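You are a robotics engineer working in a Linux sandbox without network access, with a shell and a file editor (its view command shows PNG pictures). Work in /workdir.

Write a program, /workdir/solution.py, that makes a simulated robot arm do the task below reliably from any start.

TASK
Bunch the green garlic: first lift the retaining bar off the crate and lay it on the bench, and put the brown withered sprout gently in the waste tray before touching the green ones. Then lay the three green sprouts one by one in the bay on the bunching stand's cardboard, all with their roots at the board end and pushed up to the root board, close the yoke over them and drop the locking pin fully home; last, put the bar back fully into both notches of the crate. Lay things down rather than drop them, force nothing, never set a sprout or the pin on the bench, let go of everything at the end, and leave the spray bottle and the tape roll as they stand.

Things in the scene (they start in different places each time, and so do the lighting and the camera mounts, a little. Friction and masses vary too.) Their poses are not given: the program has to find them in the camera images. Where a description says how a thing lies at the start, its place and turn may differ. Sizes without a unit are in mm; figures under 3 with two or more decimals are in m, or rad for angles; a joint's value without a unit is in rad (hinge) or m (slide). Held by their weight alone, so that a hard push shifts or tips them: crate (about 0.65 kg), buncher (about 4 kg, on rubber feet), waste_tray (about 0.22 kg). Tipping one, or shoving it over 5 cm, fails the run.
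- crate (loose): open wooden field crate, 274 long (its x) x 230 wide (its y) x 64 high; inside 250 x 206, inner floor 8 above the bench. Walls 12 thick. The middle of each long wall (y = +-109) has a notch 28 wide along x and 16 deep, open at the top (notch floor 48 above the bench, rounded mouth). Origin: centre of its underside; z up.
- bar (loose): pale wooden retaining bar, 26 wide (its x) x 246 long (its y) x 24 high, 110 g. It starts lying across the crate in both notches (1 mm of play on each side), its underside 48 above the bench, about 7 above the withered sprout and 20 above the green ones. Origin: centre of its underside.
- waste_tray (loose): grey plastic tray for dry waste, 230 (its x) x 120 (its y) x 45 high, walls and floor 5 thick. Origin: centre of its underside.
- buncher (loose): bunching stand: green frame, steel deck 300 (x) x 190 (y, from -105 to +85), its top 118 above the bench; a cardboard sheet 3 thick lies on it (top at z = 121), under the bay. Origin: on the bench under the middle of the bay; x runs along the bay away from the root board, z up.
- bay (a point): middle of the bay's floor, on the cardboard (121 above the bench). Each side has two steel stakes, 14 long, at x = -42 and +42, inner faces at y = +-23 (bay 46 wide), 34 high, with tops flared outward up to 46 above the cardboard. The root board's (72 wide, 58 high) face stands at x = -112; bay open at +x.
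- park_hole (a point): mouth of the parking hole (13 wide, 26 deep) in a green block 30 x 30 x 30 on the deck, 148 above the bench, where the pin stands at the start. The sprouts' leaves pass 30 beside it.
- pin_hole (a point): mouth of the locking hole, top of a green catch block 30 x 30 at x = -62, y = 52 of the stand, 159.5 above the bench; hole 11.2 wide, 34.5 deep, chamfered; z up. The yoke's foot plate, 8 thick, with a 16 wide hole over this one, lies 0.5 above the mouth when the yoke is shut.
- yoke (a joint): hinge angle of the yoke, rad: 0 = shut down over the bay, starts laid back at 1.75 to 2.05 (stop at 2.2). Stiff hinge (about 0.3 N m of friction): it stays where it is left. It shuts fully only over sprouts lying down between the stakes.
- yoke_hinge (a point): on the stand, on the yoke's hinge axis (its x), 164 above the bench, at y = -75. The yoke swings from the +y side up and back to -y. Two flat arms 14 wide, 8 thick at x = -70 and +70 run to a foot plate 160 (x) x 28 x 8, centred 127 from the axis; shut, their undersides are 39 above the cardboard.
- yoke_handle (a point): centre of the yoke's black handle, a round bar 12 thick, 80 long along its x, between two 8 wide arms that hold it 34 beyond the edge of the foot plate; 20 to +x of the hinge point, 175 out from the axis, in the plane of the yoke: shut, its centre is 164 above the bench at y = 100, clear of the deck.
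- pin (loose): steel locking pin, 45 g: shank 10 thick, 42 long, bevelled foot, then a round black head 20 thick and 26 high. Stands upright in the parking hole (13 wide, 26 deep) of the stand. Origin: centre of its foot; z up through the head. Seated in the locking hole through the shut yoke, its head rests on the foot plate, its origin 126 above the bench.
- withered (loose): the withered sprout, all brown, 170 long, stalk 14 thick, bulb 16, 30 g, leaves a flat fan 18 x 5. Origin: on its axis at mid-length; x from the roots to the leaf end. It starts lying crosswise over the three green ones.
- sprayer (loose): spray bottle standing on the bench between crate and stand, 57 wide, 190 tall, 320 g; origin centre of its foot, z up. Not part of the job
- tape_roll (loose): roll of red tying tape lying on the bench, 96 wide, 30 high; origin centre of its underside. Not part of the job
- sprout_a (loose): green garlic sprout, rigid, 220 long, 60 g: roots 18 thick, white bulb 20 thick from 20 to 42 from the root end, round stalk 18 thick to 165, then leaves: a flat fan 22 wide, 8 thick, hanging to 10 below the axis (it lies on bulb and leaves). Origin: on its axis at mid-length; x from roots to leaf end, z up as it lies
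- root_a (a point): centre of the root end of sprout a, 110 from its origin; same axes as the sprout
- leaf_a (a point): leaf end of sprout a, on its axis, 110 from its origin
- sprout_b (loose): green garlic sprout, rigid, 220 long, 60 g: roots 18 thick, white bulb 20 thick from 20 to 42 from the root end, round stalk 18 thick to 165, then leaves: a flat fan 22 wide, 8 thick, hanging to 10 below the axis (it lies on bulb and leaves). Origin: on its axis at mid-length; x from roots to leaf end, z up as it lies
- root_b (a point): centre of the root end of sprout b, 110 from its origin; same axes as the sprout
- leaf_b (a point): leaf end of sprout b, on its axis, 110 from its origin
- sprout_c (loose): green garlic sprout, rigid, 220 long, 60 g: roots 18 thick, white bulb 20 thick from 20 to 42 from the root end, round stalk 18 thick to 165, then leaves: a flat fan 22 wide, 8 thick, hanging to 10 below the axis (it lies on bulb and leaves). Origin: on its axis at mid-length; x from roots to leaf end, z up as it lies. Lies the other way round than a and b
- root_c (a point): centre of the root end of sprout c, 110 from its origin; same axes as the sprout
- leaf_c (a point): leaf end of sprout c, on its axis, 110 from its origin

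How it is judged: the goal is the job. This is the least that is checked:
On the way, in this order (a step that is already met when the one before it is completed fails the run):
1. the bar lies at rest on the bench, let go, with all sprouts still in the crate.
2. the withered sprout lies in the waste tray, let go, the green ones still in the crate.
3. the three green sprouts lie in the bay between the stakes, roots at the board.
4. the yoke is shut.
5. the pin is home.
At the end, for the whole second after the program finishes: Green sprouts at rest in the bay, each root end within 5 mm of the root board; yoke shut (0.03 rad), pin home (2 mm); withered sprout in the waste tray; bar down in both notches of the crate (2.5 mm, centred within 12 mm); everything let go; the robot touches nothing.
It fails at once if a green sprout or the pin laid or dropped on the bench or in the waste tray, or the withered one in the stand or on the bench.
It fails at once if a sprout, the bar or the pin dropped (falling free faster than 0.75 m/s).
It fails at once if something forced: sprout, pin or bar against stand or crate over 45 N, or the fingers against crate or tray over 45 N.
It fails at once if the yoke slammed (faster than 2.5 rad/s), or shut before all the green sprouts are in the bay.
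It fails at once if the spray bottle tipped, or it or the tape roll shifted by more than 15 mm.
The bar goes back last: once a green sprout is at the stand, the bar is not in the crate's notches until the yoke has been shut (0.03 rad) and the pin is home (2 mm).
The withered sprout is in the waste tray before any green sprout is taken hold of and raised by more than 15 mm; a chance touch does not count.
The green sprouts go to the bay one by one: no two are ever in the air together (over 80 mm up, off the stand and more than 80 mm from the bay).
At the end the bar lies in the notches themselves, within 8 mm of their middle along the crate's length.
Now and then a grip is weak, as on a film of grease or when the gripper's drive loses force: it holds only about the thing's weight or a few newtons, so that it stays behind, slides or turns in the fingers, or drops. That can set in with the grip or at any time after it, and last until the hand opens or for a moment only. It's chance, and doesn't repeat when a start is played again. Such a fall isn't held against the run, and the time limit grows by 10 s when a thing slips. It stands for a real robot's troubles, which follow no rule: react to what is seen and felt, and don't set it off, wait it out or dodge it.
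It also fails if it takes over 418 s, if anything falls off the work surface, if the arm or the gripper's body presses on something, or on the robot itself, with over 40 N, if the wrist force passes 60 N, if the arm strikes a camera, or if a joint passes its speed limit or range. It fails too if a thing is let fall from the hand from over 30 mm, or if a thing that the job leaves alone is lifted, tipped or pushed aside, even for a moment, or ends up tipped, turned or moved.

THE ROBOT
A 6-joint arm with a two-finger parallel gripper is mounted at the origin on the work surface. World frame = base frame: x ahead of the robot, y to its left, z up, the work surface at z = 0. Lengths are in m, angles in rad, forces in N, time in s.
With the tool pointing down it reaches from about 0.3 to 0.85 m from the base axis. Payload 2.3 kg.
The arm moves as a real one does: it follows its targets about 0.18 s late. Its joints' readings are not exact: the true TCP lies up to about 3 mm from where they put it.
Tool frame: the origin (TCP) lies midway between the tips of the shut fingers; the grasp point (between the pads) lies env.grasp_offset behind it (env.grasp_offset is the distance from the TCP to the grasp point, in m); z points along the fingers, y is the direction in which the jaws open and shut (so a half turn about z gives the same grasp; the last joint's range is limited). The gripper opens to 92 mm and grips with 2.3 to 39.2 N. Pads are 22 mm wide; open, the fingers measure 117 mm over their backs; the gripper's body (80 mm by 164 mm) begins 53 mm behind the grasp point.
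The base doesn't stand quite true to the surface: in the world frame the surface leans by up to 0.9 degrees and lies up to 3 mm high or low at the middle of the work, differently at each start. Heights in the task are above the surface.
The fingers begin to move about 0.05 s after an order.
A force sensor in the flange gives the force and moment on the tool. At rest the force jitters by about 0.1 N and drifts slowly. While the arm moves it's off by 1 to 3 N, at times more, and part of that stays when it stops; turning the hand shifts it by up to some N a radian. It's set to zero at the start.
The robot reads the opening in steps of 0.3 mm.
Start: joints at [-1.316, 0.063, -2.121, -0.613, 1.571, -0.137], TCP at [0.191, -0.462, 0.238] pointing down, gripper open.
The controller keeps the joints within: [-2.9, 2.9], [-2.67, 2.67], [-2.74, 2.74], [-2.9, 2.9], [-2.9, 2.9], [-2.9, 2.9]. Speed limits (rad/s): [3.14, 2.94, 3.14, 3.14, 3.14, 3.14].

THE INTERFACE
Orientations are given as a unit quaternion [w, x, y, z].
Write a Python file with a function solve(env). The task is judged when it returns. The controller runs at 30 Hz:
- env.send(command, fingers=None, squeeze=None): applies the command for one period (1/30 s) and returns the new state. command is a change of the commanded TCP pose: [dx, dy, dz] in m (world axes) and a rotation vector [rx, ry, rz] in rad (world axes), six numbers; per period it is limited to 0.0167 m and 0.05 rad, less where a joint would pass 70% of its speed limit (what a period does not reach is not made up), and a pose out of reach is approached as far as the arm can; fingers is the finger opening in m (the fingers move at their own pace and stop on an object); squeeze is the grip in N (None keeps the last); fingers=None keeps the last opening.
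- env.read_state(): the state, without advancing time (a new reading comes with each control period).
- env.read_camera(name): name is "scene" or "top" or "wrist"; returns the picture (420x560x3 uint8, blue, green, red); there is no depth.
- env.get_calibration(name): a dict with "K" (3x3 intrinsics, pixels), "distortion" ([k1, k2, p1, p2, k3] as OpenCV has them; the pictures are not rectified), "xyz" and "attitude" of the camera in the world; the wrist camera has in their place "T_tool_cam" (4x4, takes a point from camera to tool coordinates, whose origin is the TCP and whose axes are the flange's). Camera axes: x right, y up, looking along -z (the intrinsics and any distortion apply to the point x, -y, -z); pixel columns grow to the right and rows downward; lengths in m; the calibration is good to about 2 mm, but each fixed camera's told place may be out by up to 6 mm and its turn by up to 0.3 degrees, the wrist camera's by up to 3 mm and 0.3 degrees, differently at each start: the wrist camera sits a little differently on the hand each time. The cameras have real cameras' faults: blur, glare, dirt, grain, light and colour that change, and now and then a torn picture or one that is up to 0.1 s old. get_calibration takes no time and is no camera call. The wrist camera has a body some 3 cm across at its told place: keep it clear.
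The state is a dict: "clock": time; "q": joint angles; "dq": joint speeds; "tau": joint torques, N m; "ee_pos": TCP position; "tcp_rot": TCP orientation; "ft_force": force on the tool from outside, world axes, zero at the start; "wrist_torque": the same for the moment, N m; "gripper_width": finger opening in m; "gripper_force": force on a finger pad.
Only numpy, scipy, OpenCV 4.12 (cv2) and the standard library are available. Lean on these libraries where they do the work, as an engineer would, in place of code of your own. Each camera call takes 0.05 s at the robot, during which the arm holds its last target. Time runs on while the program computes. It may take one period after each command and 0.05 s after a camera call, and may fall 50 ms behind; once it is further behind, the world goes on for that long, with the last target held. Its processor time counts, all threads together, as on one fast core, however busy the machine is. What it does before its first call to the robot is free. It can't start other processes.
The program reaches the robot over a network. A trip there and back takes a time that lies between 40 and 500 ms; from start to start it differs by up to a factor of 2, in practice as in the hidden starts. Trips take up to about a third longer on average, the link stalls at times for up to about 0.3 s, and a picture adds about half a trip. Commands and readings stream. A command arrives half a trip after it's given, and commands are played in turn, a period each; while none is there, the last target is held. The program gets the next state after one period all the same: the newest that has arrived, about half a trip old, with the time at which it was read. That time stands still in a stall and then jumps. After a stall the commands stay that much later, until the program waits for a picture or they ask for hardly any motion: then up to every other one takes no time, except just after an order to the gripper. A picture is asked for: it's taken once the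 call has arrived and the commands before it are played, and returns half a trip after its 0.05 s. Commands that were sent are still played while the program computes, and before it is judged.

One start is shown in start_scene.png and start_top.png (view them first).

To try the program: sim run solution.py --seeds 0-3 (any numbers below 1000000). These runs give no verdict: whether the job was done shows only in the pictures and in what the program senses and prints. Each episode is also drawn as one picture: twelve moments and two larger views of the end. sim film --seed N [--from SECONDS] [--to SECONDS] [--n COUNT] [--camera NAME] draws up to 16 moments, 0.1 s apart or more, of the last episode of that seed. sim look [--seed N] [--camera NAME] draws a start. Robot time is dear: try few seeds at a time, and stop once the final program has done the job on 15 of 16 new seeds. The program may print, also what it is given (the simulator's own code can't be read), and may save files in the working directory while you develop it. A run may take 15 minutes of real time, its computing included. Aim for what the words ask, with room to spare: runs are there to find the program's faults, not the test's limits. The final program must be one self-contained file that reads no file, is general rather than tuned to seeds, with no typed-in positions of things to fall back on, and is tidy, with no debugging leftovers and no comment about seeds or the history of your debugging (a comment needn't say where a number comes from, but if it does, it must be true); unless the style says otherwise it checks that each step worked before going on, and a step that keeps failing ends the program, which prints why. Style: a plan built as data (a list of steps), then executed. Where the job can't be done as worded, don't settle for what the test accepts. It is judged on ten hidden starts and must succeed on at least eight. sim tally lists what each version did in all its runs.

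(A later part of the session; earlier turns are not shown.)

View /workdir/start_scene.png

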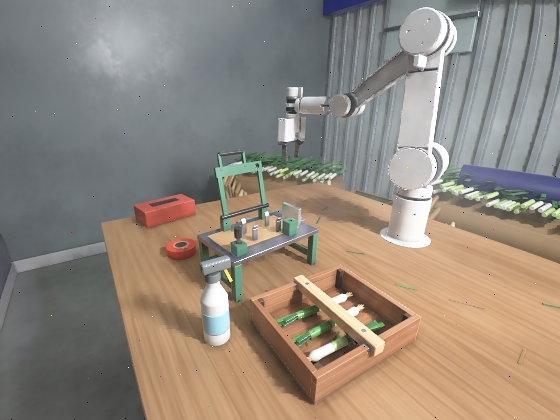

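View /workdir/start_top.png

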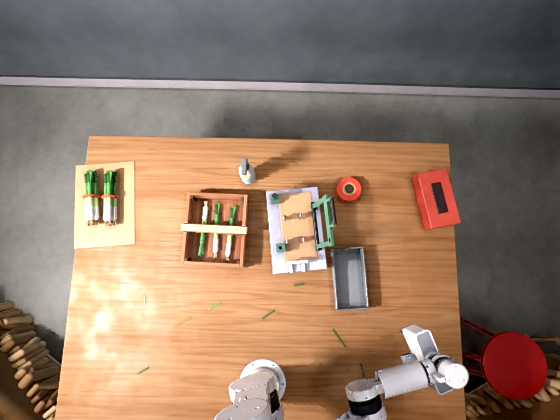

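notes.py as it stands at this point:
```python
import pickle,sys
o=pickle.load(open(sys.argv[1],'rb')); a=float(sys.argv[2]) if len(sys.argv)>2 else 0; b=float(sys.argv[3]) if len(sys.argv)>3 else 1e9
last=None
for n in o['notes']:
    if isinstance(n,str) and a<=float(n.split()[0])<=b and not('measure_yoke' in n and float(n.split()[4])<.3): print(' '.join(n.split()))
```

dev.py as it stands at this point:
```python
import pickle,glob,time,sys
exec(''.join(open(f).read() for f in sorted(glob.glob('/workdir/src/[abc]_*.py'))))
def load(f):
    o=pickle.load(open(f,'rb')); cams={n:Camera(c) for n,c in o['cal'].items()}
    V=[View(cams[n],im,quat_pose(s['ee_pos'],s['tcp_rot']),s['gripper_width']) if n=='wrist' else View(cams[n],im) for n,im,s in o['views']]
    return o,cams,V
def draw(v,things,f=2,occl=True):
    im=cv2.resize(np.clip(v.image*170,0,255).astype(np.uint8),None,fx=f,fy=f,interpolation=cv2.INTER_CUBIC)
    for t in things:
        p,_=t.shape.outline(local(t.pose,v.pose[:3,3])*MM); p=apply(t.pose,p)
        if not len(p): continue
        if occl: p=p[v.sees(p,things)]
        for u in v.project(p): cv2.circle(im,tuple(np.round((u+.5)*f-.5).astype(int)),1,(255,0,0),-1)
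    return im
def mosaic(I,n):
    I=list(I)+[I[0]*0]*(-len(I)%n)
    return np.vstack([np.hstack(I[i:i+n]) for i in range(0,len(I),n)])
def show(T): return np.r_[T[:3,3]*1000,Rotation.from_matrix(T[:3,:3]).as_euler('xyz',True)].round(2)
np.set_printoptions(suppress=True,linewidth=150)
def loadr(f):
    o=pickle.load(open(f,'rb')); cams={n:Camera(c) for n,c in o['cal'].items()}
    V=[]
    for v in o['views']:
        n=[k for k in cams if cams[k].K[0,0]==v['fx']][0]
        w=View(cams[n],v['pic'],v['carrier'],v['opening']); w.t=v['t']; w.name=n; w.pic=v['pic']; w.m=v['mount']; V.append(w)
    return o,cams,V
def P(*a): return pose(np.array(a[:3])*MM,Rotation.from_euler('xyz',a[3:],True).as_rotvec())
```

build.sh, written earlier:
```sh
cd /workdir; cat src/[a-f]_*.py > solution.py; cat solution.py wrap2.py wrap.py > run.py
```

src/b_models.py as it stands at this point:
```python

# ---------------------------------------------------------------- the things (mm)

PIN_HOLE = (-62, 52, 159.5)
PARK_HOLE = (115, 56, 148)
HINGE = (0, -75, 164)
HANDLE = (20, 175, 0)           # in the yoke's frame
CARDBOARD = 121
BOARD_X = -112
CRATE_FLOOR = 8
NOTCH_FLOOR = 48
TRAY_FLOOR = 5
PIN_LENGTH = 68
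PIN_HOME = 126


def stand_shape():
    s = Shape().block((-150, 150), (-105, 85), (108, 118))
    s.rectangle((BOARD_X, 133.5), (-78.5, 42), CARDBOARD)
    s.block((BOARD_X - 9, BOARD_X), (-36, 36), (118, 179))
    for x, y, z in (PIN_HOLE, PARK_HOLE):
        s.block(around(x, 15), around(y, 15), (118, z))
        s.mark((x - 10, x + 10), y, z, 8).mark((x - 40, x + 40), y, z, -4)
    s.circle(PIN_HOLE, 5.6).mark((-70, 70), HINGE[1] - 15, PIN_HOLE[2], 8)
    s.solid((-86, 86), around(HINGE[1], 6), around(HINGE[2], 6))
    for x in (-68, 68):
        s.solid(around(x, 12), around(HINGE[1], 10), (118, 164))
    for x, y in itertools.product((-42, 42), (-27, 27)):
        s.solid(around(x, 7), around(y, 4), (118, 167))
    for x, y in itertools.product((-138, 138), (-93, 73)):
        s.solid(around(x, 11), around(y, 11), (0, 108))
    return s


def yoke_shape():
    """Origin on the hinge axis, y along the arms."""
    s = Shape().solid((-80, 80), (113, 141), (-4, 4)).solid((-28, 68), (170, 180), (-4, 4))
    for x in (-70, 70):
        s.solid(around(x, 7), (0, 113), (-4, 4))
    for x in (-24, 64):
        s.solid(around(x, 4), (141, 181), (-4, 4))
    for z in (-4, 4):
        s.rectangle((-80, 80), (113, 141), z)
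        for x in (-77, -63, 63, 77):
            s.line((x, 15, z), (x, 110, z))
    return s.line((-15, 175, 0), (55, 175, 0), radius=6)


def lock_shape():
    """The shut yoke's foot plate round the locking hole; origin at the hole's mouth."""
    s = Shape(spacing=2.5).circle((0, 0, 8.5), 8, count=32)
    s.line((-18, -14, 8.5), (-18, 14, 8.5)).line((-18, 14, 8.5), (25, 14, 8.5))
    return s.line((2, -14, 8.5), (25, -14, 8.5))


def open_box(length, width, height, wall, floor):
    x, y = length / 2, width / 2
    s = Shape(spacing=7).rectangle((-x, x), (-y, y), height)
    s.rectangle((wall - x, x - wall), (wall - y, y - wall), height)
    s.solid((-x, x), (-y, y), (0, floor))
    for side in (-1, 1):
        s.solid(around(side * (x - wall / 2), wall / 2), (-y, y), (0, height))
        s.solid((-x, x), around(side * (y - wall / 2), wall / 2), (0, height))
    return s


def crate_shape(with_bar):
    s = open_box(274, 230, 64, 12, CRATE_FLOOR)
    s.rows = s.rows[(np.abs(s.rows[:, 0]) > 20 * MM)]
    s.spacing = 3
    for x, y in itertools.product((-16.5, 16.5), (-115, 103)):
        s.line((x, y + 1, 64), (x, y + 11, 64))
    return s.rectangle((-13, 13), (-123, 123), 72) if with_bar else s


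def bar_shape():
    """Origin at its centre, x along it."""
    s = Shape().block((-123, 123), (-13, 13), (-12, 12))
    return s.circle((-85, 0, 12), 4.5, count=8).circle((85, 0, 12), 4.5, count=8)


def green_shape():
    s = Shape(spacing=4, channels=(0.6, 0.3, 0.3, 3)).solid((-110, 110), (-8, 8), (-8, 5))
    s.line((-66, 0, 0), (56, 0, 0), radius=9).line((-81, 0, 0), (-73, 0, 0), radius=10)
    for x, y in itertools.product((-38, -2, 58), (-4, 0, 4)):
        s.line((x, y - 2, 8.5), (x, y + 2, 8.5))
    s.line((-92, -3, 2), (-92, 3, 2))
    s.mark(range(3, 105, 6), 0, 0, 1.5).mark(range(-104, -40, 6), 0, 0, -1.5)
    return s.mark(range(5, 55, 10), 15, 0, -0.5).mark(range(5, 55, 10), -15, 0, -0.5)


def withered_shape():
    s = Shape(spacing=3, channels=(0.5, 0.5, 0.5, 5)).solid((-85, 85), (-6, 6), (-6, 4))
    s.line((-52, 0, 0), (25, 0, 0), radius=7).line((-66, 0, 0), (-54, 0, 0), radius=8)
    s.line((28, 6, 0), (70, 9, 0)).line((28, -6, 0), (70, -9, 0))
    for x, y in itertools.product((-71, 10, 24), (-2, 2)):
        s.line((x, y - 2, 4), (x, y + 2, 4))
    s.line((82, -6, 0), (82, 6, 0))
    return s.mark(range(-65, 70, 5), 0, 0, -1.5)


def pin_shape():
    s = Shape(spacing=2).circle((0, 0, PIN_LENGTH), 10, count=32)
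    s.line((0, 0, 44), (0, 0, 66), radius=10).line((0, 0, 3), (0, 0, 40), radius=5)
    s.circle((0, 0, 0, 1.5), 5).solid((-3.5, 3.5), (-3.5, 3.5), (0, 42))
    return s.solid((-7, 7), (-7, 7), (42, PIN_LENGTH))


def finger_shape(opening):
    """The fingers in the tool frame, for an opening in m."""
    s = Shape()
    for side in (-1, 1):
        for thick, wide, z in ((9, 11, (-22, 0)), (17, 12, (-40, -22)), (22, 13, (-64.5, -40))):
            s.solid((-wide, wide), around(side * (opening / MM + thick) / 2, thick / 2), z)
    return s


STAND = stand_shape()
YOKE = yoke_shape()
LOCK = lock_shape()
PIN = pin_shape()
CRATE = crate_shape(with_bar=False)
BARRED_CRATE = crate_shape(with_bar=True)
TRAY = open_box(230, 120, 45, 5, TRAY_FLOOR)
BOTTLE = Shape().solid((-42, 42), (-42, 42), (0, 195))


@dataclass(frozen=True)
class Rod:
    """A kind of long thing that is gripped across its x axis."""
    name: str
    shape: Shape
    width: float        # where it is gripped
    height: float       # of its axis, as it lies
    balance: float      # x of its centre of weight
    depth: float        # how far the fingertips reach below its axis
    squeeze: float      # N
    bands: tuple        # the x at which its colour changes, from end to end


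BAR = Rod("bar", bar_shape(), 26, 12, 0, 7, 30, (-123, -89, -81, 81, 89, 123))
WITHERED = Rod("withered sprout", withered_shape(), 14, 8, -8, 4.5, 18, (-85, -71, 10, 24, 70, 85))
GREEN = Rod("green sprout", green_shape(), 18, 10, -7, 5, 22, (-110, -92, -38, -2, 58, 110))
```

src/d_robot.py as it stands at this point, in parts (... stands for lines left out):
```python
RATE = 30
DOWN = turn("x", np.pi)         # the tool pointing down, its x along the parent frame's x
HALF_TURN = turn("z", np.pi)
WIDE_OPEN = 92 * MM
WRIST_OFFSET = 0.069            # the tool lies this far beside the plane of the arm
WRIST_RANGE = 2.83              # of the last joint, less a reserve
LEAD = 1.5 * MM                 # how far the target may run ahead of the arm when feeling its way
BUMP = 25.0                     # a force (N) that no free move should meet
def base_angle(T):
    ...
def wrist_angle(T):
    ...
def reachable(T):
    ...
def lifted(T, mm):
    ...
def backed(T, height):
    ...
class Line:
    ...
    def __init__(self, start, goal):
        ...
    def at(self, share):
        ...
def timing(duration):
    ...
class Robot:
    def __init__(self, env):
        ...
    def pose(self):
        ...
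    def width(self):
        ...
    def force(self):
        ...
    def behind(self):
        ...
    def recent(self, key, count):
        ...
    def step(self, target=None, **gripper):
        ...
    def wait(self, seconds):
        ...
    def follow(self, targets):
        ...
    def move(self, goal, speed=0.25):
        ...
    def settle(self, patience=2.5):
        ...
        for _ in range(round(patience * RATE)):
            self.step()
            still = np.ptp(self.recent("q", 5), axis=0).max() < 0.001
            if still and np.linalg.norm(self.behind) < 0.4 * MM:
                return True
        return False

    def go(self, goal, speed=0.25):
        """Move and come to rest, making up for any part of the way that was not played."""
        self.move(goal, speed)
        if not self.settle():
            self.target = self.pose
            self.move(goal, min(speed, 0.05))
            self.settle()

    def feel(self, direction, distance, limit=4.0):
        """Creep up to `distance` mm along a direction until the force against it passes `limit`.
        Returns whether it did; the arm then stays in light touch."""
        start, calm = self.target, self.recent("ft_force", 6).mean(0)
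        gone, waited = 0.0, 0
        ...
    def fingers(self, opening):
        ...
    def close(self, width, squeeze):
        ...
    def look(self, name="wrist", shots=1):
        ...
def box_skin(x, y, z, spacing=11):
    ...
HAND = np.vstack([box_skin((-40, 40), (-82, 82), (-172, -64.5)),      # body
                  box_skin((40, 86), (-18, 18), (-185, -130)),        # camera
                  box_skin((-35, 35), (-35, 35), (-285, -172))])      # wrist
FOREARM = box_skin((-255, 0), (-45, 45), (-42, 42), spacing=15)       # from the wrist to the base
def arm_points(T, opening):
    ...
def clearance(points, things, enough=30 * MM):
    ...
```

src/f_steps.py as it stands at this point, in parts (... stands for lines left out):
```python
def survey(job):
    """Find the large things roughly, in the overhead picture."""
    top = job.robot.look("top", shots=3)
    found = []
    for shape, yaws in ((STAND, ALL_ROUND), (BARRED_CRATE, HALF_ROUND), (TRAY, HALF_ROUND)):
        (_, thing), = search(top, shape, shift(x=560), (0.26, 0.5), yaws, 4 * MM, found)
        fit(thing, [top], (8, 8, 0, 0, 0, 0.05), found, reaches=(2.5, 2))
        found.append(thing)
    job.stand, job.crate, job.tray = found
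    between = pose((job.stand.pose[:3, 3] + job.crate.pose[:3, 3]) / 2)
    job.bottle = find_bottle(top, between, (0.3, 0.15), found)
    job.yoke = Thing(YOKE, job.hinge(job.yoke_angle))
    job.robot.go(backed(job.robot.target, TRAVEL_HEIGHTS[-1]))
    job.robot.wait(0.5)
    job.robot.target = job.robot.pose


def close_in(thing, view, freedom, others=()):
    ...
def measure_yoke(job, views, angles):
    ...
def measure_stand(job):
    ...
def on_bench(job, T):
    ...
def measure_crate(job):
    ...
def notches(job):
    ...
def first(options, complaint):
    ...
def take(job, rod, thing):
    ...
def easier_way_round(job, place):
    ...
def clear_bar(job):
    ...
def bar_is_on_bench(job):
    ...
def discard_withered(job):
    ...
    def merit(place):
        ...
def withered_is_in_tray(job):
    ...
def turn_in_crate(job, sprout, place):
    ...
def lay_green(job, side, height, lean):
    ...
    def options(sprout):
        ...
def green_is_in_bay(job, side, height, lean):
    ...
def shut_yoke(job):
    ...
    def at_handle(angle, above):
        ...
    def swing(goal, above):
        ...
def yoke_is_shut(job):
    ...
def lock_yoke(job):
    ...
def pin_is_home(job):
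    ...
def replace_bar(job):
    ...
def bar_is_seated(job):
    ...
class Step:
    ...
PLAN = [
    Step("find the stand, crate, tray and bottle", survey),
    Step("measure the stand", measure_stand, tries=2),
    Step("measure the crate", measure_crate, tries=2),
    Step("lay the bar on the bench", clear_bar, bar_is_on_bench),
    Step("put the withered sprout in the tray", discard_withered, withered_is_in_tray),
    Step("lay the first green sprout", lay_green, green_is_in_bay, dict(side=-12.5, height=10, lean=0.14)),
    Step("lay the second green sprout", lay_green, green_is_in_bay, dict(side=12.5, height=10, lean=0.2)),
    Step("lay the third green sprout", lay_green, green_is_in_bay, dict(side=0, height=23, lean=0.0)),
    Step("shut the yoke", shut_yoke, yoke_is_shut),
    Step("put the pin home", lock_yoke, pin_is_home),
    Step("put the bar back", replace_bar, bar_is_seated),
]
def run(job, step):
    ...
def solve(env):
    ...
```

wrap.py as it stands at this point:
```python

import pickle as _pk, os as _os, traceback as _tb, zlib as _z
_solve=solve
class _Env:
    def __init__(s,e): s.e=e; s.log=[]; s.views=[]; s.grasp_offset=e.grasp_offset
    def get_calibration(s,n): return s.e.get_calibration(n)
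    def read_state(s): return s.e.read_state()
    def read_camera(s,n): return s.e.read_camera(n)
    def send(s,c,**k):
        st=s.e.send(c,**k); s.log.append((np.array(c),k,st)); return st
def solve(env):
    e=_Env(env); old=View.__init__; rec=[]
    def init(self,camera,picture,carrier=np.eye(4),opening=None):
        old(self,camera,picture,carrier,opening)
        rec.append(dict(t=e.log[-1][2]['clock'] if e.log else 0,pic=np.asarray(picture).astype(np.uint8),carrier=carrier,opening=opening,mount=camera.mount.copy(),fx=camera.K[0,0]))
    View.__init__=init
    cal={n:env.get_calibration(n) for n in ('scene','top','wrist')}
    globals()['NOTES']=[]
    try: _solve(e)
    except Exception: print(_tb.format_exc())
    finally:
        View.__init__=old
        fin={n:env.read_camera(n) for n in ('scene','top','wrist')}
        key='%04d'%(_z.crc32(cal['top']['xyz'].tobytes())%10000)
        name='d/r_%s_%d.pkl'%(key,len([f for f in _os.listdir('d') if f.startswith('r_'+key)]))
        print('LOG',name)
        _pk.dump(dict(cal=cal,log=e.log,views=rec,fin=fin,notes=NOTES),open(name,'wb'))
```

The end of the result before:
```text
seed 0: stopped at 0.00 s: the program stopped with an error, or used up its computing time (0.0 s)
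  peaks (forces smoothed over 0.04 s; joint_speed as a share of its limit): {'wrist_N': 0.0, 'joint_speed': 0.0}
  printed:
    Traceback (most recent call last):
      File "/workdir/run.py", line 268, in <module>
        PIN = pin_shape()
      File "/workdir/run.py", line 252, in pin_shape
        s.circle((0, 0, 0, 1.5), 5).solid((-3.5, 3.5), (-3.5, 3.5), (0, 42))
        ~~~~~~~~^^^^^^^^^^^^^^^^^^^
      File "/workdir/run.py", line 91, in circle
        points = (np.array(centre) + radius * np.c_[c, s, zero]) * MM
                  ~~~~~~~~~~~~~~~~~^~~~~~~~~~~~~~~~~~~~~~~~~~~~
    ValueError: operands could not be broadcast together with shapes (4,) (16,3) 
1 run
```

```bash
cd /workdir; sed -i 's/(0, 0, 0, 1.5), 5/(0, 0, 1.5), 5/' src/b_models.py; grep -n "mark" src/b_models.py; sh build.sh; python3 run.py && sim run run.py --seeds 0-0; python3 notes.py $(ls -t d/r_*|head -1)
```

```text
23:        s.mark((x - 10, x + 10), y, z, 8).mark((x - 40, x + 40), y, z, -4)
24:    s.circle(PIN_HOLE, 5.6).mark((-70, 70), HINGE[1] - 15, PIN_HOLE[2], 8)
88:    s.mark(range(3, 105, 6), 0, 0, 1.5).mark(range(-104, -40, 6), 0, 0, -1.5)
89:    return s.mark(range(5, 55, 10), 15, 0, -0.5).mark(range(5, 55, 10), -15, 0, -0.5)
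99:    return s.mark(range(-65, 70, 5), 0, 0, -1.5)
seed 0: stopped at 200.77 s: the force at the wrist passed 60 N (200.77 s, 4.01 s of it while the program computed)
  peaks (forces smoothed over 0.04 s; joint_speed as a share of its limit): {'wrist_N': 63.15, 'joint_speed': 0.47}
  printed:
       7.0 s  done: find the stand, crate, tray and bottle
      31.2 s  done: measure the stand
      46.2 s  done: measure the crate
      64.0 s  done: lay the bar on the bench
      94.7 s  done: put the withered sprout in the tray
     121.1 s  lay the first green sprout, try 1: the sprout does not go down between the stakes
     157.3 s  lay the first green sprout, try 2: the sprout does not go down between the stakes
     193.4 s  lay the first green sprout, try 3: the sprout does not go down between the stakes
    Stopped: could not lay the first green sprout: the hand ran into something
seed 0 drawn, picture: /workdir/pics/film_7_0.png
1 run
```

```bash
cd /workdir; ls -t d/r_*|head -3; sim film --seed 0 --from 104 --to 126 --n 12 --camera wrist
```

View /workdir/pics/film_7_0.png

```text
d/r_9059_0.pkl
d/r_3020_0.pkl
d/r_2895_0.pkl
picture: /workdir/pics/part_1_0.png
```

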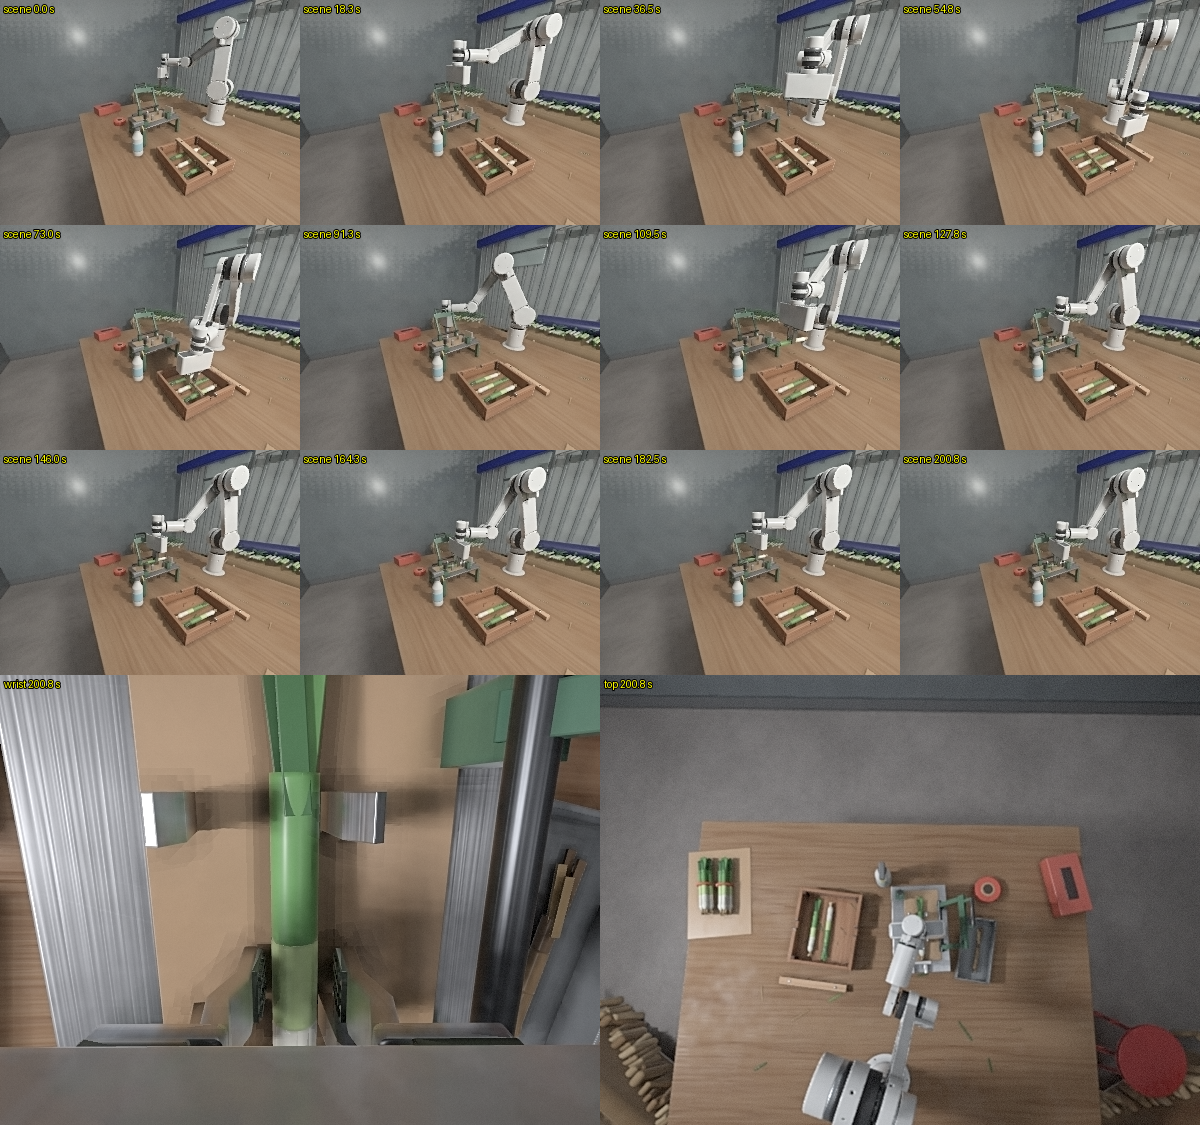

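View /workdir/pics/part_1_0.png

```bash
cd /workdir; sim film --seed 0 --from 114 --to 122 --n 4 --camera scene; sim film --seed 0 --from 194 --to 200.7 --n 8 --camera wrist
```

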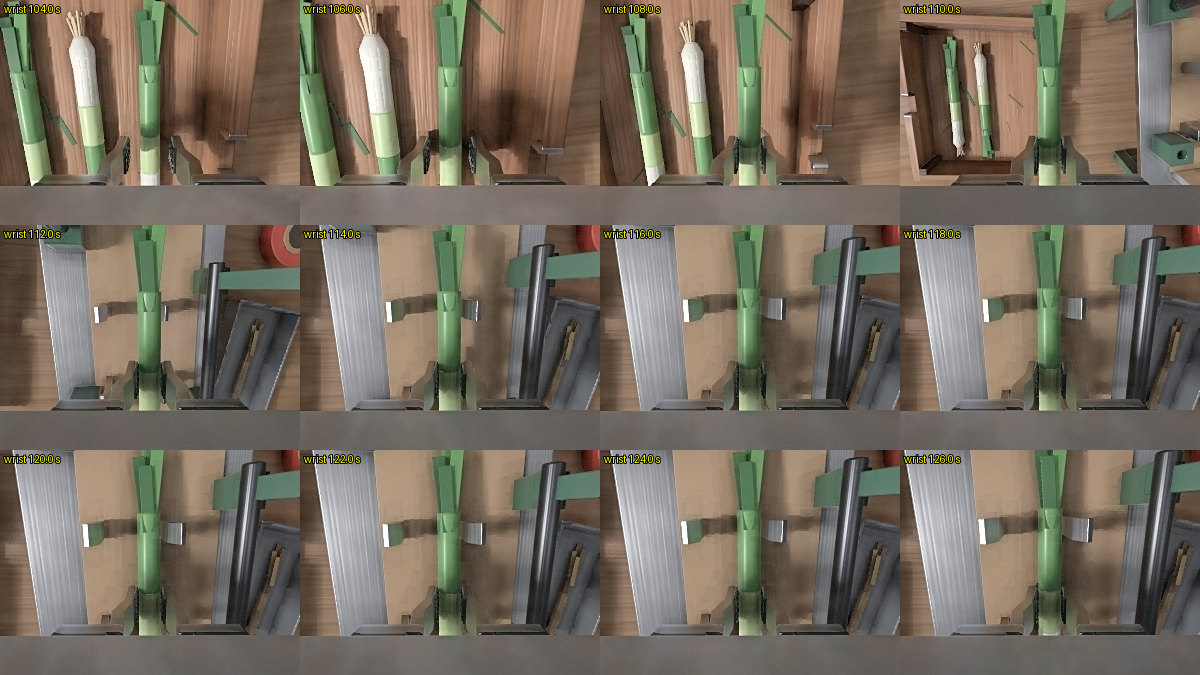

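```text
picture: /workdir/pics/part_2_0.png
picture: /workdir/pics/part_3_0.png
```

View /workdir/pics/part_2_0.png

View /workdir/pics/part_3_0.png

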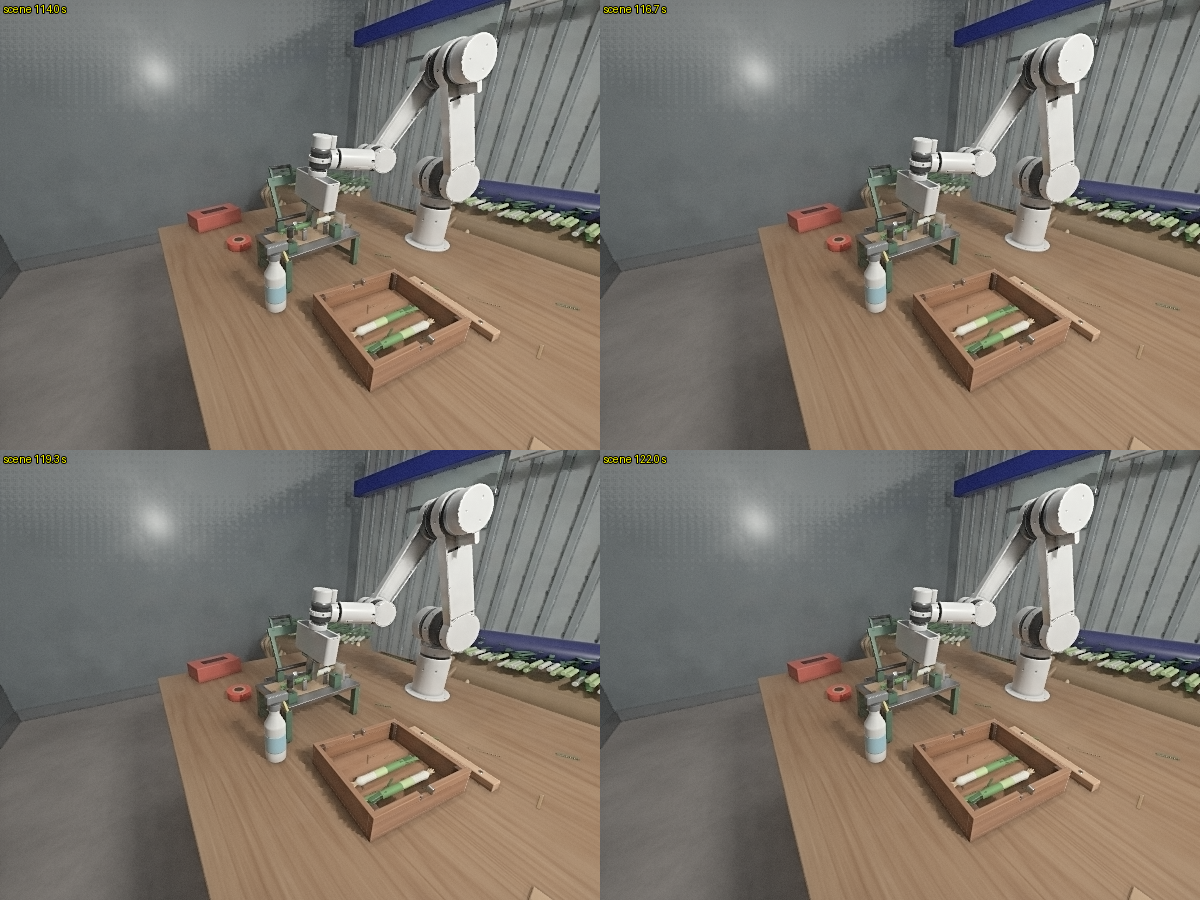

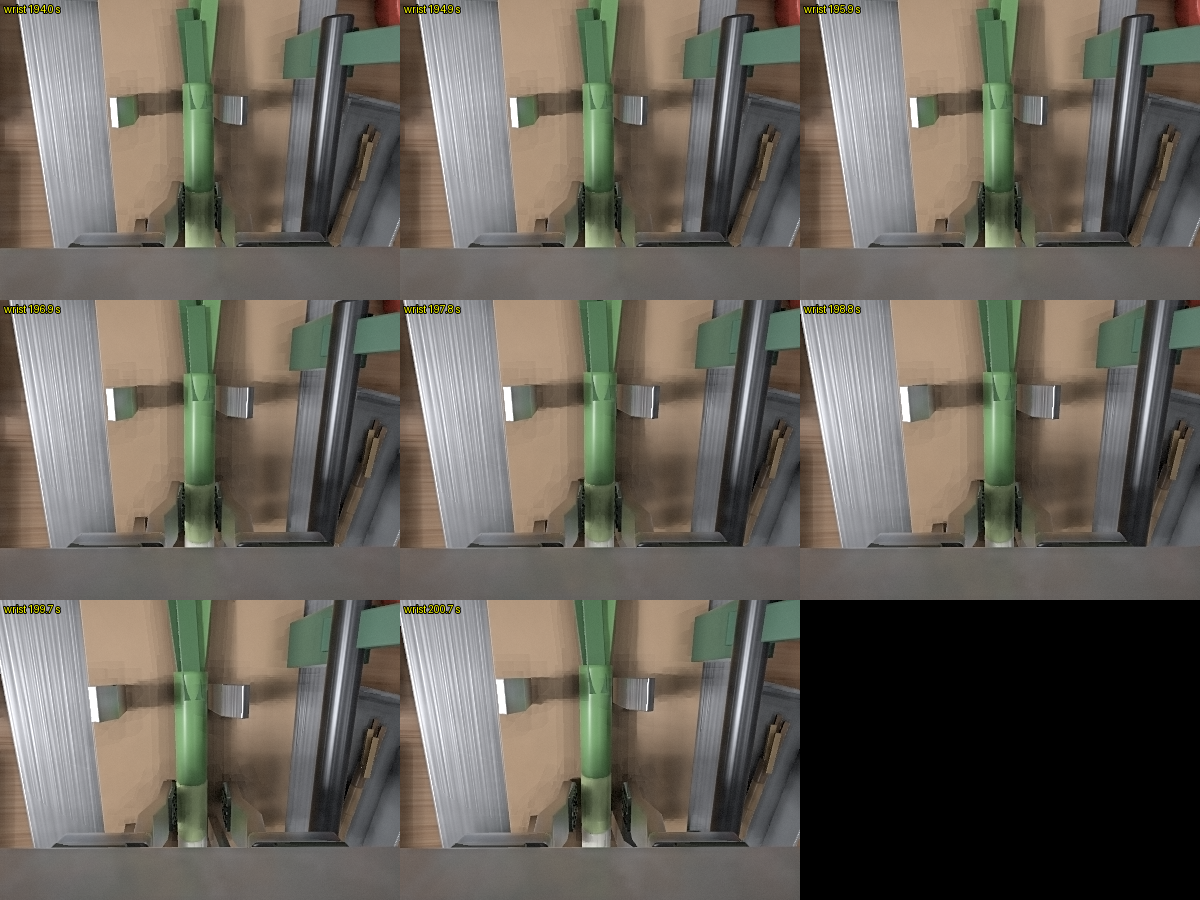

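```bash
cd /workdir; python3 - <<'E'
s=open('src/d_robot.py').read()
a=s.index('    def go(self'); b=s.index('    def feel')
s=s[:a]+'''    def go(self, goal, speed=0.25):
        """Move and come to rest; if the arm is held back, stop pushing."""
        self.move(goal, speed)
        if not self.settle() and np.linalg.norm(self.behind) > MM:
            self.move(self.pose, 0.05)
            raise Failed("the hand is held back")

'''+s[b:]
open('src/d_robot.py','w').write(s)
s=open('src/f_steps.py').read()
s=s.replace("""    job.robot.go(backed(job.robot.target, TRAVEL_HEIGHTS[-1]))
    job.robot.wait(0.5)
""","""    job.robot.move(backed(job.robot.target, TRAVEL_HEIGHTS[-1]))
    job.robot.wait(2.0)
""")
open('src/f_steps.py','w').write(s)
s=open('wrap.py').read()
s=s.replace("fin={n:env.read_camera(n) for n in ('scene','top','wrist')}","fin=None")
open('wrap.py','w').write(s)
E
sh build.sh; (cat run.py; echo 'PLAN[:]=PLAN[:5]+[Step(s.name,s.action,s.check,s.arguments,1) for s in PLAN[5:]]') > run2.py;  sim run run2.py --seeds 0-0; python3 notes.py $(ls -t d/r_*|head -1)
```

```text
seed 0: ran (124.3 s, 2.34 s of it while the program computed)
  peaks (forces smoothed over 0.04 s; joint_speed as a share of its limit): {'wrist_N': 25.35, 'joint_speed': 0.47}
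  printed:
       5.1 s  done: find the stand, crate, tray and bottle
      28.9 s  done: measure the stand
      43.5 s  done: measure the crate
      61.1 s  done: lay the bar on the bench
      92.0 s  done: put the withered sprout in the tray
     114.0 s  lay the first green sprout, try 1: the hand is held back
    Stopped: could not lay the first green sprout: the hand is held back
    LOG d/r_6180_0.pkl
seed 0 drawn, picture: /workdir/pics/film_8_0.png
1 run
0.8 search stand [0.68]
0.8 fit survey stand 0.99 [ 522.8 -103.3 0. 0. 0. 3. ] d [-1.1 0.8 0. 0. 0. -0.4]
0.8 search bcrate [0.55]
0.8 fit survey bcrate 0.84 [524.7 215.6 0. 0. 0. -6.8] d [ 1.2 -4.3 0. 0. 0. 0.1]
0.8 search tray [0.42]
0.8 fit survey tray 0.66 [ 455.5 -323.5 0. 0. 0. -9.9] d [-0.6 0.4 0. 0. 0. -0.1]
8.1 search tray [0.56]
8.1 fit close_in tray 0.89 [ 454.4 -320.8 0. 0. 0. -8.8] d [ 0.5 0.4 0. 0. 0. -0.1]
10.9 search stand [0.55]
10.9 fit close_in stand 0.62 [ 523.6 -101.6 0. 0. 0. 3.1] d [-1.1 -0.4 0. 0. 0. 0.1]
20.2 fit measure_stand stand 0.84 [ 523.7 -104. 1.5 0.3 -0.1 3. ] d [-0. -2.3 1.5 0.3 -0.1 -0.1] mount [-1. -1.7 0.2 0.2 0.2 0. ]
20.2 fit measure_yoke yoke 0.31 [ 527.5 -179.7 165.1 108. -0.1 3. ] d [0. 0. 0. 1.7 0. 0. ]
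20.2 fit measure_yoke yoke 0.78 [ 527.5 -179.7 165.1 116.1 -0.1 3. ] d [0. 0. 0. 6.9 0. 0. ]
20.2 fit measure_yoke yoke 0.76 [ 527.5 -179.7 165.1 116.3 -0.1 3. ] d [ 0. -0. 0. 4.3 0. 0. ]
20.2 fit measure_yoke yoke 0.86 [ 527.5 -179.7 165.1 116.8 -0.1 3. ] d [ 0. -0. -0. 1.9 0. -0. ]
20.2 fit measure_yoke yoke 0.87 [ 527.5 -179.7 165.1 116.8 -0.1 3. ] d [ 0. 0. -0. -1. 0. 0.]
20.2 fit measure_yoke yoke 0.86 [ 527.5 -179.7 165.1 116.8 -0.1 3. ] d [ 0. 0. 0. -3.9 0. 0. ]
20.2 fit measure_yoke yoke 0.81 [ 527.5 -179.7 165.1 116.6 -0.1 3. ] d [ 0. 0. -0. -6.9 0. 0. ]
20.2 fit measure_yoke yoke 0.83 [ 527.5 -179.7 165.1 116.7 -0.1 3. ] d [ 0. 0. -0. -9.7 0. 0. ]
28.2 feel touch True went 4.6 of 12.0 stand [ 0.2 15. 122.8] crate [ 34.5 -303.3 124.3]
32.9 search bcrate [0.5]
32.9 fit close_in bcrate 0.78 [526.5 225.5 5. 0.3 -0. -6.7] d [ 0.6 0.1 -0. -0. 0. 0.1]
36.8 fit measure_crate bcrate 0.78 [526.2 225.5 4.7 0.3 -0. -6.7] d [-0.3 0. -0.3 0. -0. -0. ]
36.8 search bar [0.57, 0.18]
36.8 refine look_at bar 0.85 [525.6 222.1 64.7 -0. -0.3 83.2] d [-0.1 0.2 0. 0. 0. -0.1]
36.8 refine look_at bar 0.19 [540. 205.7 64.6 0. -0.3 72.5] d [ 0.2 0.5 0. 0. 0. -0.4]
42.8 feel touch True went 5.5 of 12.0 stand [ 19.4 326. 72.5] crate [ 0.3 -2.9 72.9]
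47.6 feel pick False went 4.3 of 4.0 stand [ 18.9 325.9 53.5] crate [-0.2 -3.1 53. ]
48.1 close 25.9 q6 -1.17 est -1.18
52.5 fit check_hold bar 0.91 [324.8 269.1 67.2 -0. 2.3 83.3] d [-1.4 0.1 -0.4 0. 2.6 0. ]
57.1 feel lower True went 7.5 of 11.0 stand [-178.3 383.9 5.3] crate [-204.5 20.7 4.8]
61.1 search bar [0.58, 0.19]
61.1 refine look_at bar 0.97 [325.2 270.1 17.4 -0.1 -0.4 83.3] d [-1.1 0.4 0. -0. 0. 0. ]
61.1 refine look_at bar 0.13 [344.5 250.3 17.3 -0.2 -0.4 94.3] d [-20.3 1.1 -0. 0. 0. -1. ]
64.4 search wit [0.38, 0.24]
64.4 refine look_at withered sprout 0.63 [530.1 225.2 39.6 0. -0.3 77.6] d [ 4.8 -0.3 0. 0. 0. 1.2]
64.4 refine look_at withered sprout 0.36 [ 537.2 194.9 39.4 0. 0.3 -101.3] d [-2.7 0.8 0. 0. 0. 0.1]
70.3 feel pick False went 4.3 of 4.0 stand [ 21.4 320.8 30. ] crate [ 3.1 -7.7 29.5]
70.9 close 13.6 q6 -1.09 est -1.09
73.7 fit check_hold wit 0.70 [528.6 219. 119.5 -0. -3.9 77.6] d [-0.4 0.2 -0.1 -0. -3.6 0. ]
86.5 feel lower True went 9.1 of 12.0 stand [ -95.6 -222. 7.8] crate [ -20.5 -562.5 7.5]
92.0 search wit [0.26, 0.18]
92.0 refine look_at withered sprout 0.63 [ 441.3 -332. 14.9 0.3 -0. -9. ] d [ 0.8 0.5 0. 0. 0. -0.2]
92.0 refine look_at withered sprout 0.37 [ 422.6 -339.3 14.9 0.3 -0. -8. ] d [-3.1 -0.5 0. 0. 0. 0.9]
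97.5 search green [0.77, 0.72, 0.72]
97.5 refine greens_in_crate green sprout 0.80 [533.1 276.2 23.9 0.3 -0. -6.3] d [ 0.9 -0.7 0. 0. 0. -0.1]
97.5 refine greens_in_crate green sprout 0.89 [519.8 224.4 23.6 -0.3 0. 175.7] d [ 0.3 -0.2 -0. -0. 0. -0.4]
97.5 refine greens_in_crate green sprout 0.91 [524.8 173.2 23.3 0.3 -0. -7.4] d [ 0.7 2. -0. 0. 0. 1.7]
103.6 feel pick False went 4.3 of 4.0 stand [ 8.7 278.1 13.6] crate [ -2.2 -52. 13. ]
104.1 close 17.5 q6 0.33 est 0.32
109.9 fit check_hold green 0.31 [ 539.2 -115.7 194. -7.7 2.5 2.7] d [-0. 0.7 -0.1 0. 2.6 0. ]
120.7 feel recover False went 13.9 of 250.0 stand [-11.6 -14.1 125.2] crate [ 27.2 -343.3 124.8]
```

```bash
cd /workdir; cat > trace.py <<'E'
from dev import *
o=pickle.load(open(sys.argv[1],'rb')); a,b=map(float,sys.argv[2:4]); k=int(sys.argv[4]) if len(sys.argv)>4 else 3
S=[n for n in o['notes'] if not isinstance(n,str) and n[2]=='stand'][-1][3]
for l in o['log'][::k]:
    s=l[2]
    if a<s['clock']<b: print('%.2f'%s['clock'],(l[0][:3]*1000).round(1),local(S,s['ee_pos']).round(1),s['ft_force'].round(1),s['wrist_torque'].round(2),'%.1f %.1f'%(s['gripper_width']*1000,s['gripper_force']))
E
python3 trace.py d/r_6180_0.pkl 109.5 121.5 4
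```

```text
109.92 [-0. -0. -0.] [ -3.9 -12.9 187.9] [-8.1 -3.  -0.9] [0.   0.27 0.04] 17.5 22.0
110.05 [-0.1 -0.  -0.3] [ -3.9 -12.9 187.8] [-8.1 -3.  -1.2] [-0.02  0.29  0.03] 17.5 22.0
110.18 [-0.3 -0.  -1.2] [ -3.9 -12.9 187.8] [-8.3 -3.2 -1.3] [-0.01  0.28  0.04] 17.5 22.0
110.32 [-0.4 -0.  -1.8] [ -3.9 -12.9 187.7] [-7.9 -2.9 -1.2] [0.01 0.29 0.03] 17.5 22.0
110.45 [-0.5 -0.  -1.9] [ -4.1 -13.  186.3] [-7.6 -3.1 -0.5] [0.   0.29 0.03] 17.5 22.0
110.58 [-0.5 -0.  -1.9] [ -5.3 -13.  181.5] [-7.3 -3.8 -1. ] [-0.03  0.28  0.04] 17.5 22.0
110.72 [-0.5 -0.  -1.9] [ -7.3 -12.9 174. ] [-6.9 -4.5 -0.4] [-0.03  0.26  0.01] 17.5 22.0
110.85 [-0.4 -0.  -1.8] [ -9.2 -12.9 166.2] [-7.9 -2.2 -0.8] [-0.    0.26  0.03] 17.5 22.0
110.98 [-0.3 -0.  -1.2] [-10.1 -13.  159.6] [-1.5 -3.1  0.5] [-0.   -0.68  0.17] 17.5 22.0
111.12 [-0.1 -0.  -0.3] [-10.1 -13.2 153.8] [ 4.2 -2.2  1.1] [ 0.01 -1.81  0.34] 17.5 22.0
111.25 [-0. -0. -0.] [-11.3 -13.3 147.3] [ 4.4 -2.1  1.4] [ 0.05 -1.88  0.4 ] 17.5 22.0
111.38 [0. 0. 0.] [-12.7 -13.3 142.2] [ 5.1 -3.2  2.8] [-0.04 -1.95  0.44] 17.5 22.0
111.53 [0. 0. 0.] [-12.7 -13.3 140.9] [ 4.7 -2.5  3.6] [ 0.05 -1.88  0.37] 17.5 22.0
111.65 [0. 0. 0.] [-12.6 -13.4 140.9] [ 4.3 -2.5  3.3] [ 0.05 -1.83  0.35] 17.5 22.0
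111.78 [0. 0. 0.] [-12.6 -13.3 140.9] [ 4.2 -2.5  3.3] [ 0.05 -1.81  0.35] 17.5 22.0
111.92 [0. 0. 0.] [-12.6 -13.4 140.9] [ 4.1 -2.7  3.2] [ 0.06 -1.81  0.35] 17.5 22.0
112.05 [0. 0. 0.] [-12.6 -13.4 140.9] [ 4.1 -2.3  3.2] [ 0.07 -1.81  0.36] 17.5 22.0
112.18 [0. 0. 0.] [-12.6 -13.4 140.9] [ 4.1 -2.4  3.3] [ 0.07 -1.8   0.34] 17.5 22.0
112.32 [0. 0. 0.] [-12.6 -13.4 140.9] [ 4.2 -2.5  3.2] [ 0.05 -1.8   0.35] 17.5 22.0
112.46 [0. 0. 0.] [-12.6 -13.4 140.9] [ 4.1 -2.7  3.4] [ 0.05 -1.81  0.35] 17.5 22.0
112.58 [0. 0. 0.] [-12.6 -13.4 140.9] [ 4.2 -2.6  3.2] [ 0.06 -1.82  0.35] 17.5 22.0
112.71 [0. 0. 0.] [-12.6 -13.4 140.9] [ 4.  -2.7  3. ] [ 0.06 -1.81  0.34] 17.5 22.0
112.84 [0. 0. 0.] [-12.6 -13.4 140.9] [ 4.  -2.5  3.1] [ 0.07 -1.81  0.35] 17.5 22.0
112.98 [0. 0. 0.] [-12.6 -13.4 140.9] [ 4.3 -2.5  3.1] [ 0.06 -1.81  0.36] 17.5 22.0
113.12 [0. 0. 0.] [-12.6 -13.4 140.9] [ 4.2 -2.5  3.4] [ 0.06 -1.8   0.35] 17.5 22.0
113.25 [0. 0. 0.] [-12.6 -13.3 140.9] [ 4.2 -2.4  3.2] [ 0.07 -1.82  0.33] 17.5 22.0
113.38 [0. 0. 0.] [-12.6 -13.4 140.9] [ 4.  -2.4  3.4] [ 0.07 -1.8   0.36] 17.5 22.0
113.52 [0. 0. 0.] [-12.6 -13.4 140.9] [ 4.1 -2.6  3.4] [ 0.06 -1.79  0.35] 17.5 22.0
113.66 [0. 0. 0.] [-12.6 -13.4 140.9] [ 4.3 -2.3  3.3] [ 0.06 -1.8   0.34] 17.5 22.0
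113.79 [ 0. -0.  0.] [-12.6 -13.3 140.9] [ 4.4 -2.4  3.3] [ 0.07 -1.81  0.34] 17.5 22.0
113.92 [ 0.7 -0.   0.7] [-12.6 -13.4 140.9] [ 4.2 -2.4  3.5] [ 0.06 -1.8   0.34] 17.5 22.0
114.05 [ 0. -0.  0.] [-12.6 -13.3 140.9] [ 4.3 -2.5  3.4] [ 0.07 -1.81  0.32] 17.5 22.0
114.17 [ 0.   0.  -0.2] [-12.6 -13.4 140.9] [ 2.1 -3.   1.9] [ 0.01 -1.43  0.3 ] 17.5 22.0
114.32 [ 0.   0.  -0.2] [-12.6 -13.4 140.9] [-4.7 -3.4  0.5] [-0.04 -0.21  0.09] 17.8 5.0
114.45 [ 0.   0.  -0.2] [-12.6 -13.3 140.7] [-4.2 -3.   0.5] [-0.01 -0.33  0.12] 17.8 5.0
114.58 [ 0.   0.  -0.2] [-12.6 -13.4 140.2] [-5.5 -3.  -0.4] [-0.01 -0.14  0.08] 17.8 5.0
114.72 [ 0.   0.  -0.2] [-12.6 -13.4 139.4] [-4.9 -3.2  0.5] [-0.03 -0.24  0.08] 17.8 5.0
114.85 [ 0.   0.  -0.2] [-12.6 -13.4 139.1] [-5.3 -3.1  0.5] [-0.02 -0.21  0.1 ] 17.8 5.0
114.98 [ 0.   0.  -0.2] [-12.6 -13.4 138.6] [-5.4 -3.1  0.6] [-0.03 -0.18  0.1 ] 17.8 5.0
115.11 [ 0.   0.  -0.2] [-12.6 -13.4 137.9] [-5.4 -2.5  0.3] [ 0.01 -0.21  0.12] 17.8 5.0
115.25 [0. 0. 0.] [-12.7 -13.4 137.4] [-5.5 -2.6  0.5] [ 0.01 -0.2   0.09] 17.8 5.0
115.39 [ 0.   0.  -0.2] [-12.7 -13.4 136.9] [-5.9 -2.7  0.2] [ 0.   -0.16  0.09] 17.8 5.0
115.51 [ 0.   0.  -0.2] [-12.7 -13.4 136.2] [-5.8 -2.8  0.6] [-0.02 -0.19  0.1 ] 17.8 5.0
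115.65 [ 0.   0.  -0.2] [-12.7 -13.3 135.6] [-5.6 -3.2  0.1] [-0.01 -0.14  0.07] 17.8 5.0
115.78 [0. 0. 0.] [-12.8 -13.4 135.2] [-5.6 -3.5  0.4] [-0.03 -0.11  0.06] 17.8 5.0
115.92 [ 0.   0.  -0.2] [-12.8 -13.4 134.4] [-6.  -3.2 -0.3] [-0.04 -0.06  0.07] 17.8 5.0
116.06 [ 0.   0.  -0.2] [-12.8 -13.4 133.8] [-6.6 -3.7 -0.5] [-0.05  0.02  0.06] 17.8 5.0
116.16 [0. 0. 0.] [-12.8 -13.4 133.4] [-6.9 -3.8 -0.3] [-0.05  0.05  0.03] 17.8 5.0
116.16 [0. 0. 0.] [-12.8 -13.4 133.4] [-6.9 -3.8 -0.3] [-0.05  0.05  0.03] 17.8 5.0
116.45 [ 0.   0.  -0.2] [-12.9 -13.4 132. ] [-7.9 -4.1 -0.4] [-0.06  0.16  0.03] 17.8 5.0
116.58 [ 0.   0.  -0.2] [-12.9 -13.4 131.9] [-8.5 -4.1 -0.6] [-0.04  0.24  0.02] 17.8 5.0
116.72 [ 0.   0.  -0.2] [-12.8 -13.4 131.7] [-8.1 -3.6 -0.6] [-0.03  0.26  0.02] 17.8 5.0
116.85 [0. 0. 0.] [-12.7 -13.5 131.2] [-7.7 -3.4 -0.2] [-0.04  0.25  0.02] 17.8 5.0
116.98 [ 0.   0.  -0.2] [-12.8 -13.4 130.4] [-7.8 -3.5 -0.4] [-0.05  0.25  0.02] 17.8 5.0
117.12 [0. 0. 0.] [-12.7 -13.5 130.1] [-8.4 -3.1 -0.3] [-0.03  0.25  0.01] 17.8 5.0
117.25 [ 0.   0.  -0.2] [-12.7 -13.5 129.6] [-8.1 -3.4 -0.4] [-0.04  0.25  0.02] 17.8 5.0
117.39 [ 0.   0.  -0.2] [-12.7 -13.5 128.7] [-7.7 -3.6 -0.4] [-0.06  0.22  0.01] 17.8 5.0
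117.53 [0. 0. 0.] [-12.7 -13.5 128.4] [-7.6 -4.  -0.4] [-0.06  0.24  0.03] 17.8 5.0
117.64 [ 0.   0.  -0.2] [-12.6 -13.5 128.1] [-7.9 -3.3  1.1] [-0.05  0.31  0.  ] 17.8 5.0
117.78 [ 0.   0.  -0.2] [-12.2 -13.7 127.9] [-8.8 -3.5  5.5] [-0.14  0.48 -0.02] 17.8 5.0
117.92 [ 0.   0.  -0.2] [-12.  -13.8 127.8] [-9.  -3.8  6.4] [-0.24  0.54 -0.03] 17.8 5.0
118.05 [0. 0. 0.] [-11.9 -13.8 127.7] [-9.3 -3.1  6.7] [-0.24  0.56 -0.03] 17.8 5.0
118.17 [ 0.   0.  -0.2] [-11.8 -13.9 127.6] [-9.  -3.5  7.1] [-0.29  0.54 -0.03] 17.8 5.0
118.31 [0. 0. 0.] [-11.7 -13.9 127.4] [-9.  -3.5  6.3] [-0.32  0.51 -0.03] 17.8 5.0
118.45 [0. 0. 0.] [-11.7 -14.  127.4] [-8.9 -3.6  6.1] [-0.31  0.49 -0.02] 17.8 5.0
118.58 [0. 0. 0.] [-11.6 -14.  127.3] [-8.6 -3.7  6.8] [-0.35  0.51 -0.04] 17.8 5.0
118.72 [0. 0. 0.] [-11.6 -14.  127.3] [-8.6 -3.9  6.3] [-0.36  0.44 -0.03] 17.8 5.0
118.85 [0. 0. 0.] [-11.6 -14.  127.2] [-8.5 -3.9  6.7] [-0.39  0.4  -0.02] 17.8 5.0
118.99 [0. 0. 0.] [-11.6 -14.  127.1] [-8.2 -4.4  6.4] [-0.41  0.38 -0.01] 17.8 5.0
119.11 [0. 0. 0.] [-11.6 -14.  127.1] [-8.2 -4.4  6.6] [-0.41  0.39 -0.02] 17.8 5.0
119.25 [0. 0. 0.] [-11.6 -14.  127.1] [-8.9 -4.3  6.2] [-0.4   0.41 -0.02] 17.8 5.0
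119.38 [0. 0. 0.] [-11.6 -14.1 127. ] [-8.2 -4.4  6.2] [-0.44  0.36 -0.01] 17.8 5.0
119.52 [0. 0. 0.] [-11.6 -14.1 127. ] [-8.5 -4.4  6.6] [-0.43  0.43 -0.02] 17.8 5.0
119.65 [0. 0. 0.] [-11.6 -14.1 127. ] [-8.5 -4.3  6.6] [-0.42  0.41 -0.01] 17.8 5.0
119.78 [0. 0. 0.] [-11.6 -14.1 127. ] [-8.6 -4.5  6.6] [-0.41  0.44 -0.02] 17.8 5.0
119.92 [0. 0. 0.] [-11.6 -14.1 127. ] [-8.6 -4.1  6.8] [-0.43  0.43 -0.02] 17.8 5.0
120.05 [0. 0. 0.] [-11.6 -14.1 127. ] [-8.4 -4.4  6.5] [-0.42  0.42 -0.03] 17.8 5.0
120.18 [0. 0. 0.] [-11.6 -14.1 127. ] [-8.4 -4.3  6.7] [-0.43  0.42 -0.01] 17.8 5.0
120.32 [0. 0. 0.] [-11.6 -14.1 127. ] [-8.6 -4.4  6.7] [-0.4   0.41 -0.02] 17.8 5.0
120.45 [0. 0. 0.] [-11.6 -14.1 127. ] [-8.6 -4.3  6.4] [-0.43  0.42  0.  ] 17.8 5.0
120.58 [0. 0. 0.] [-11.6 -14.1 127. ] [-8.5 -4.3  6.7] [-0.43  0.4  -0.02] 17.8 5.0
120.72 [0. 0. 0.] [-11.6 -14.1 127. ] [-8.3 -4.4  6.5] [-0.43  0.42 -0.  ] 17.8 5.0
120.85 [0. 0. 0.] [-11.6 -14.1 127. ] [-8.3 -4.4  6.6] [-0.43  0.42  0.  ] 17.8 5.0
120.98 [0. 0. 0.] [-11.8 -13.9 126.7] [-7.9 -3.2 -1. ] [-0.01  0.3   0.01] 19.2 0.0
121.12 [0. 0. 0.] [-12.6 -13.7 125.6] [-6.9 -7.2  2.6] [-0.71  0.08  0.03] 27.0 1.8
121.25 [0.  0.  0.4] [-12.7 -13.9 125.7] [-6.4 -7.7  3.5] [-0.84  0.02  0.03] 27.8 2.0
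121.38 [0.  0.  1.7] [-12.7 -13.9 125.7] [-6.3 -7.6  3.3] [-0.87  0.02  0.04] 27.8 2.1
```

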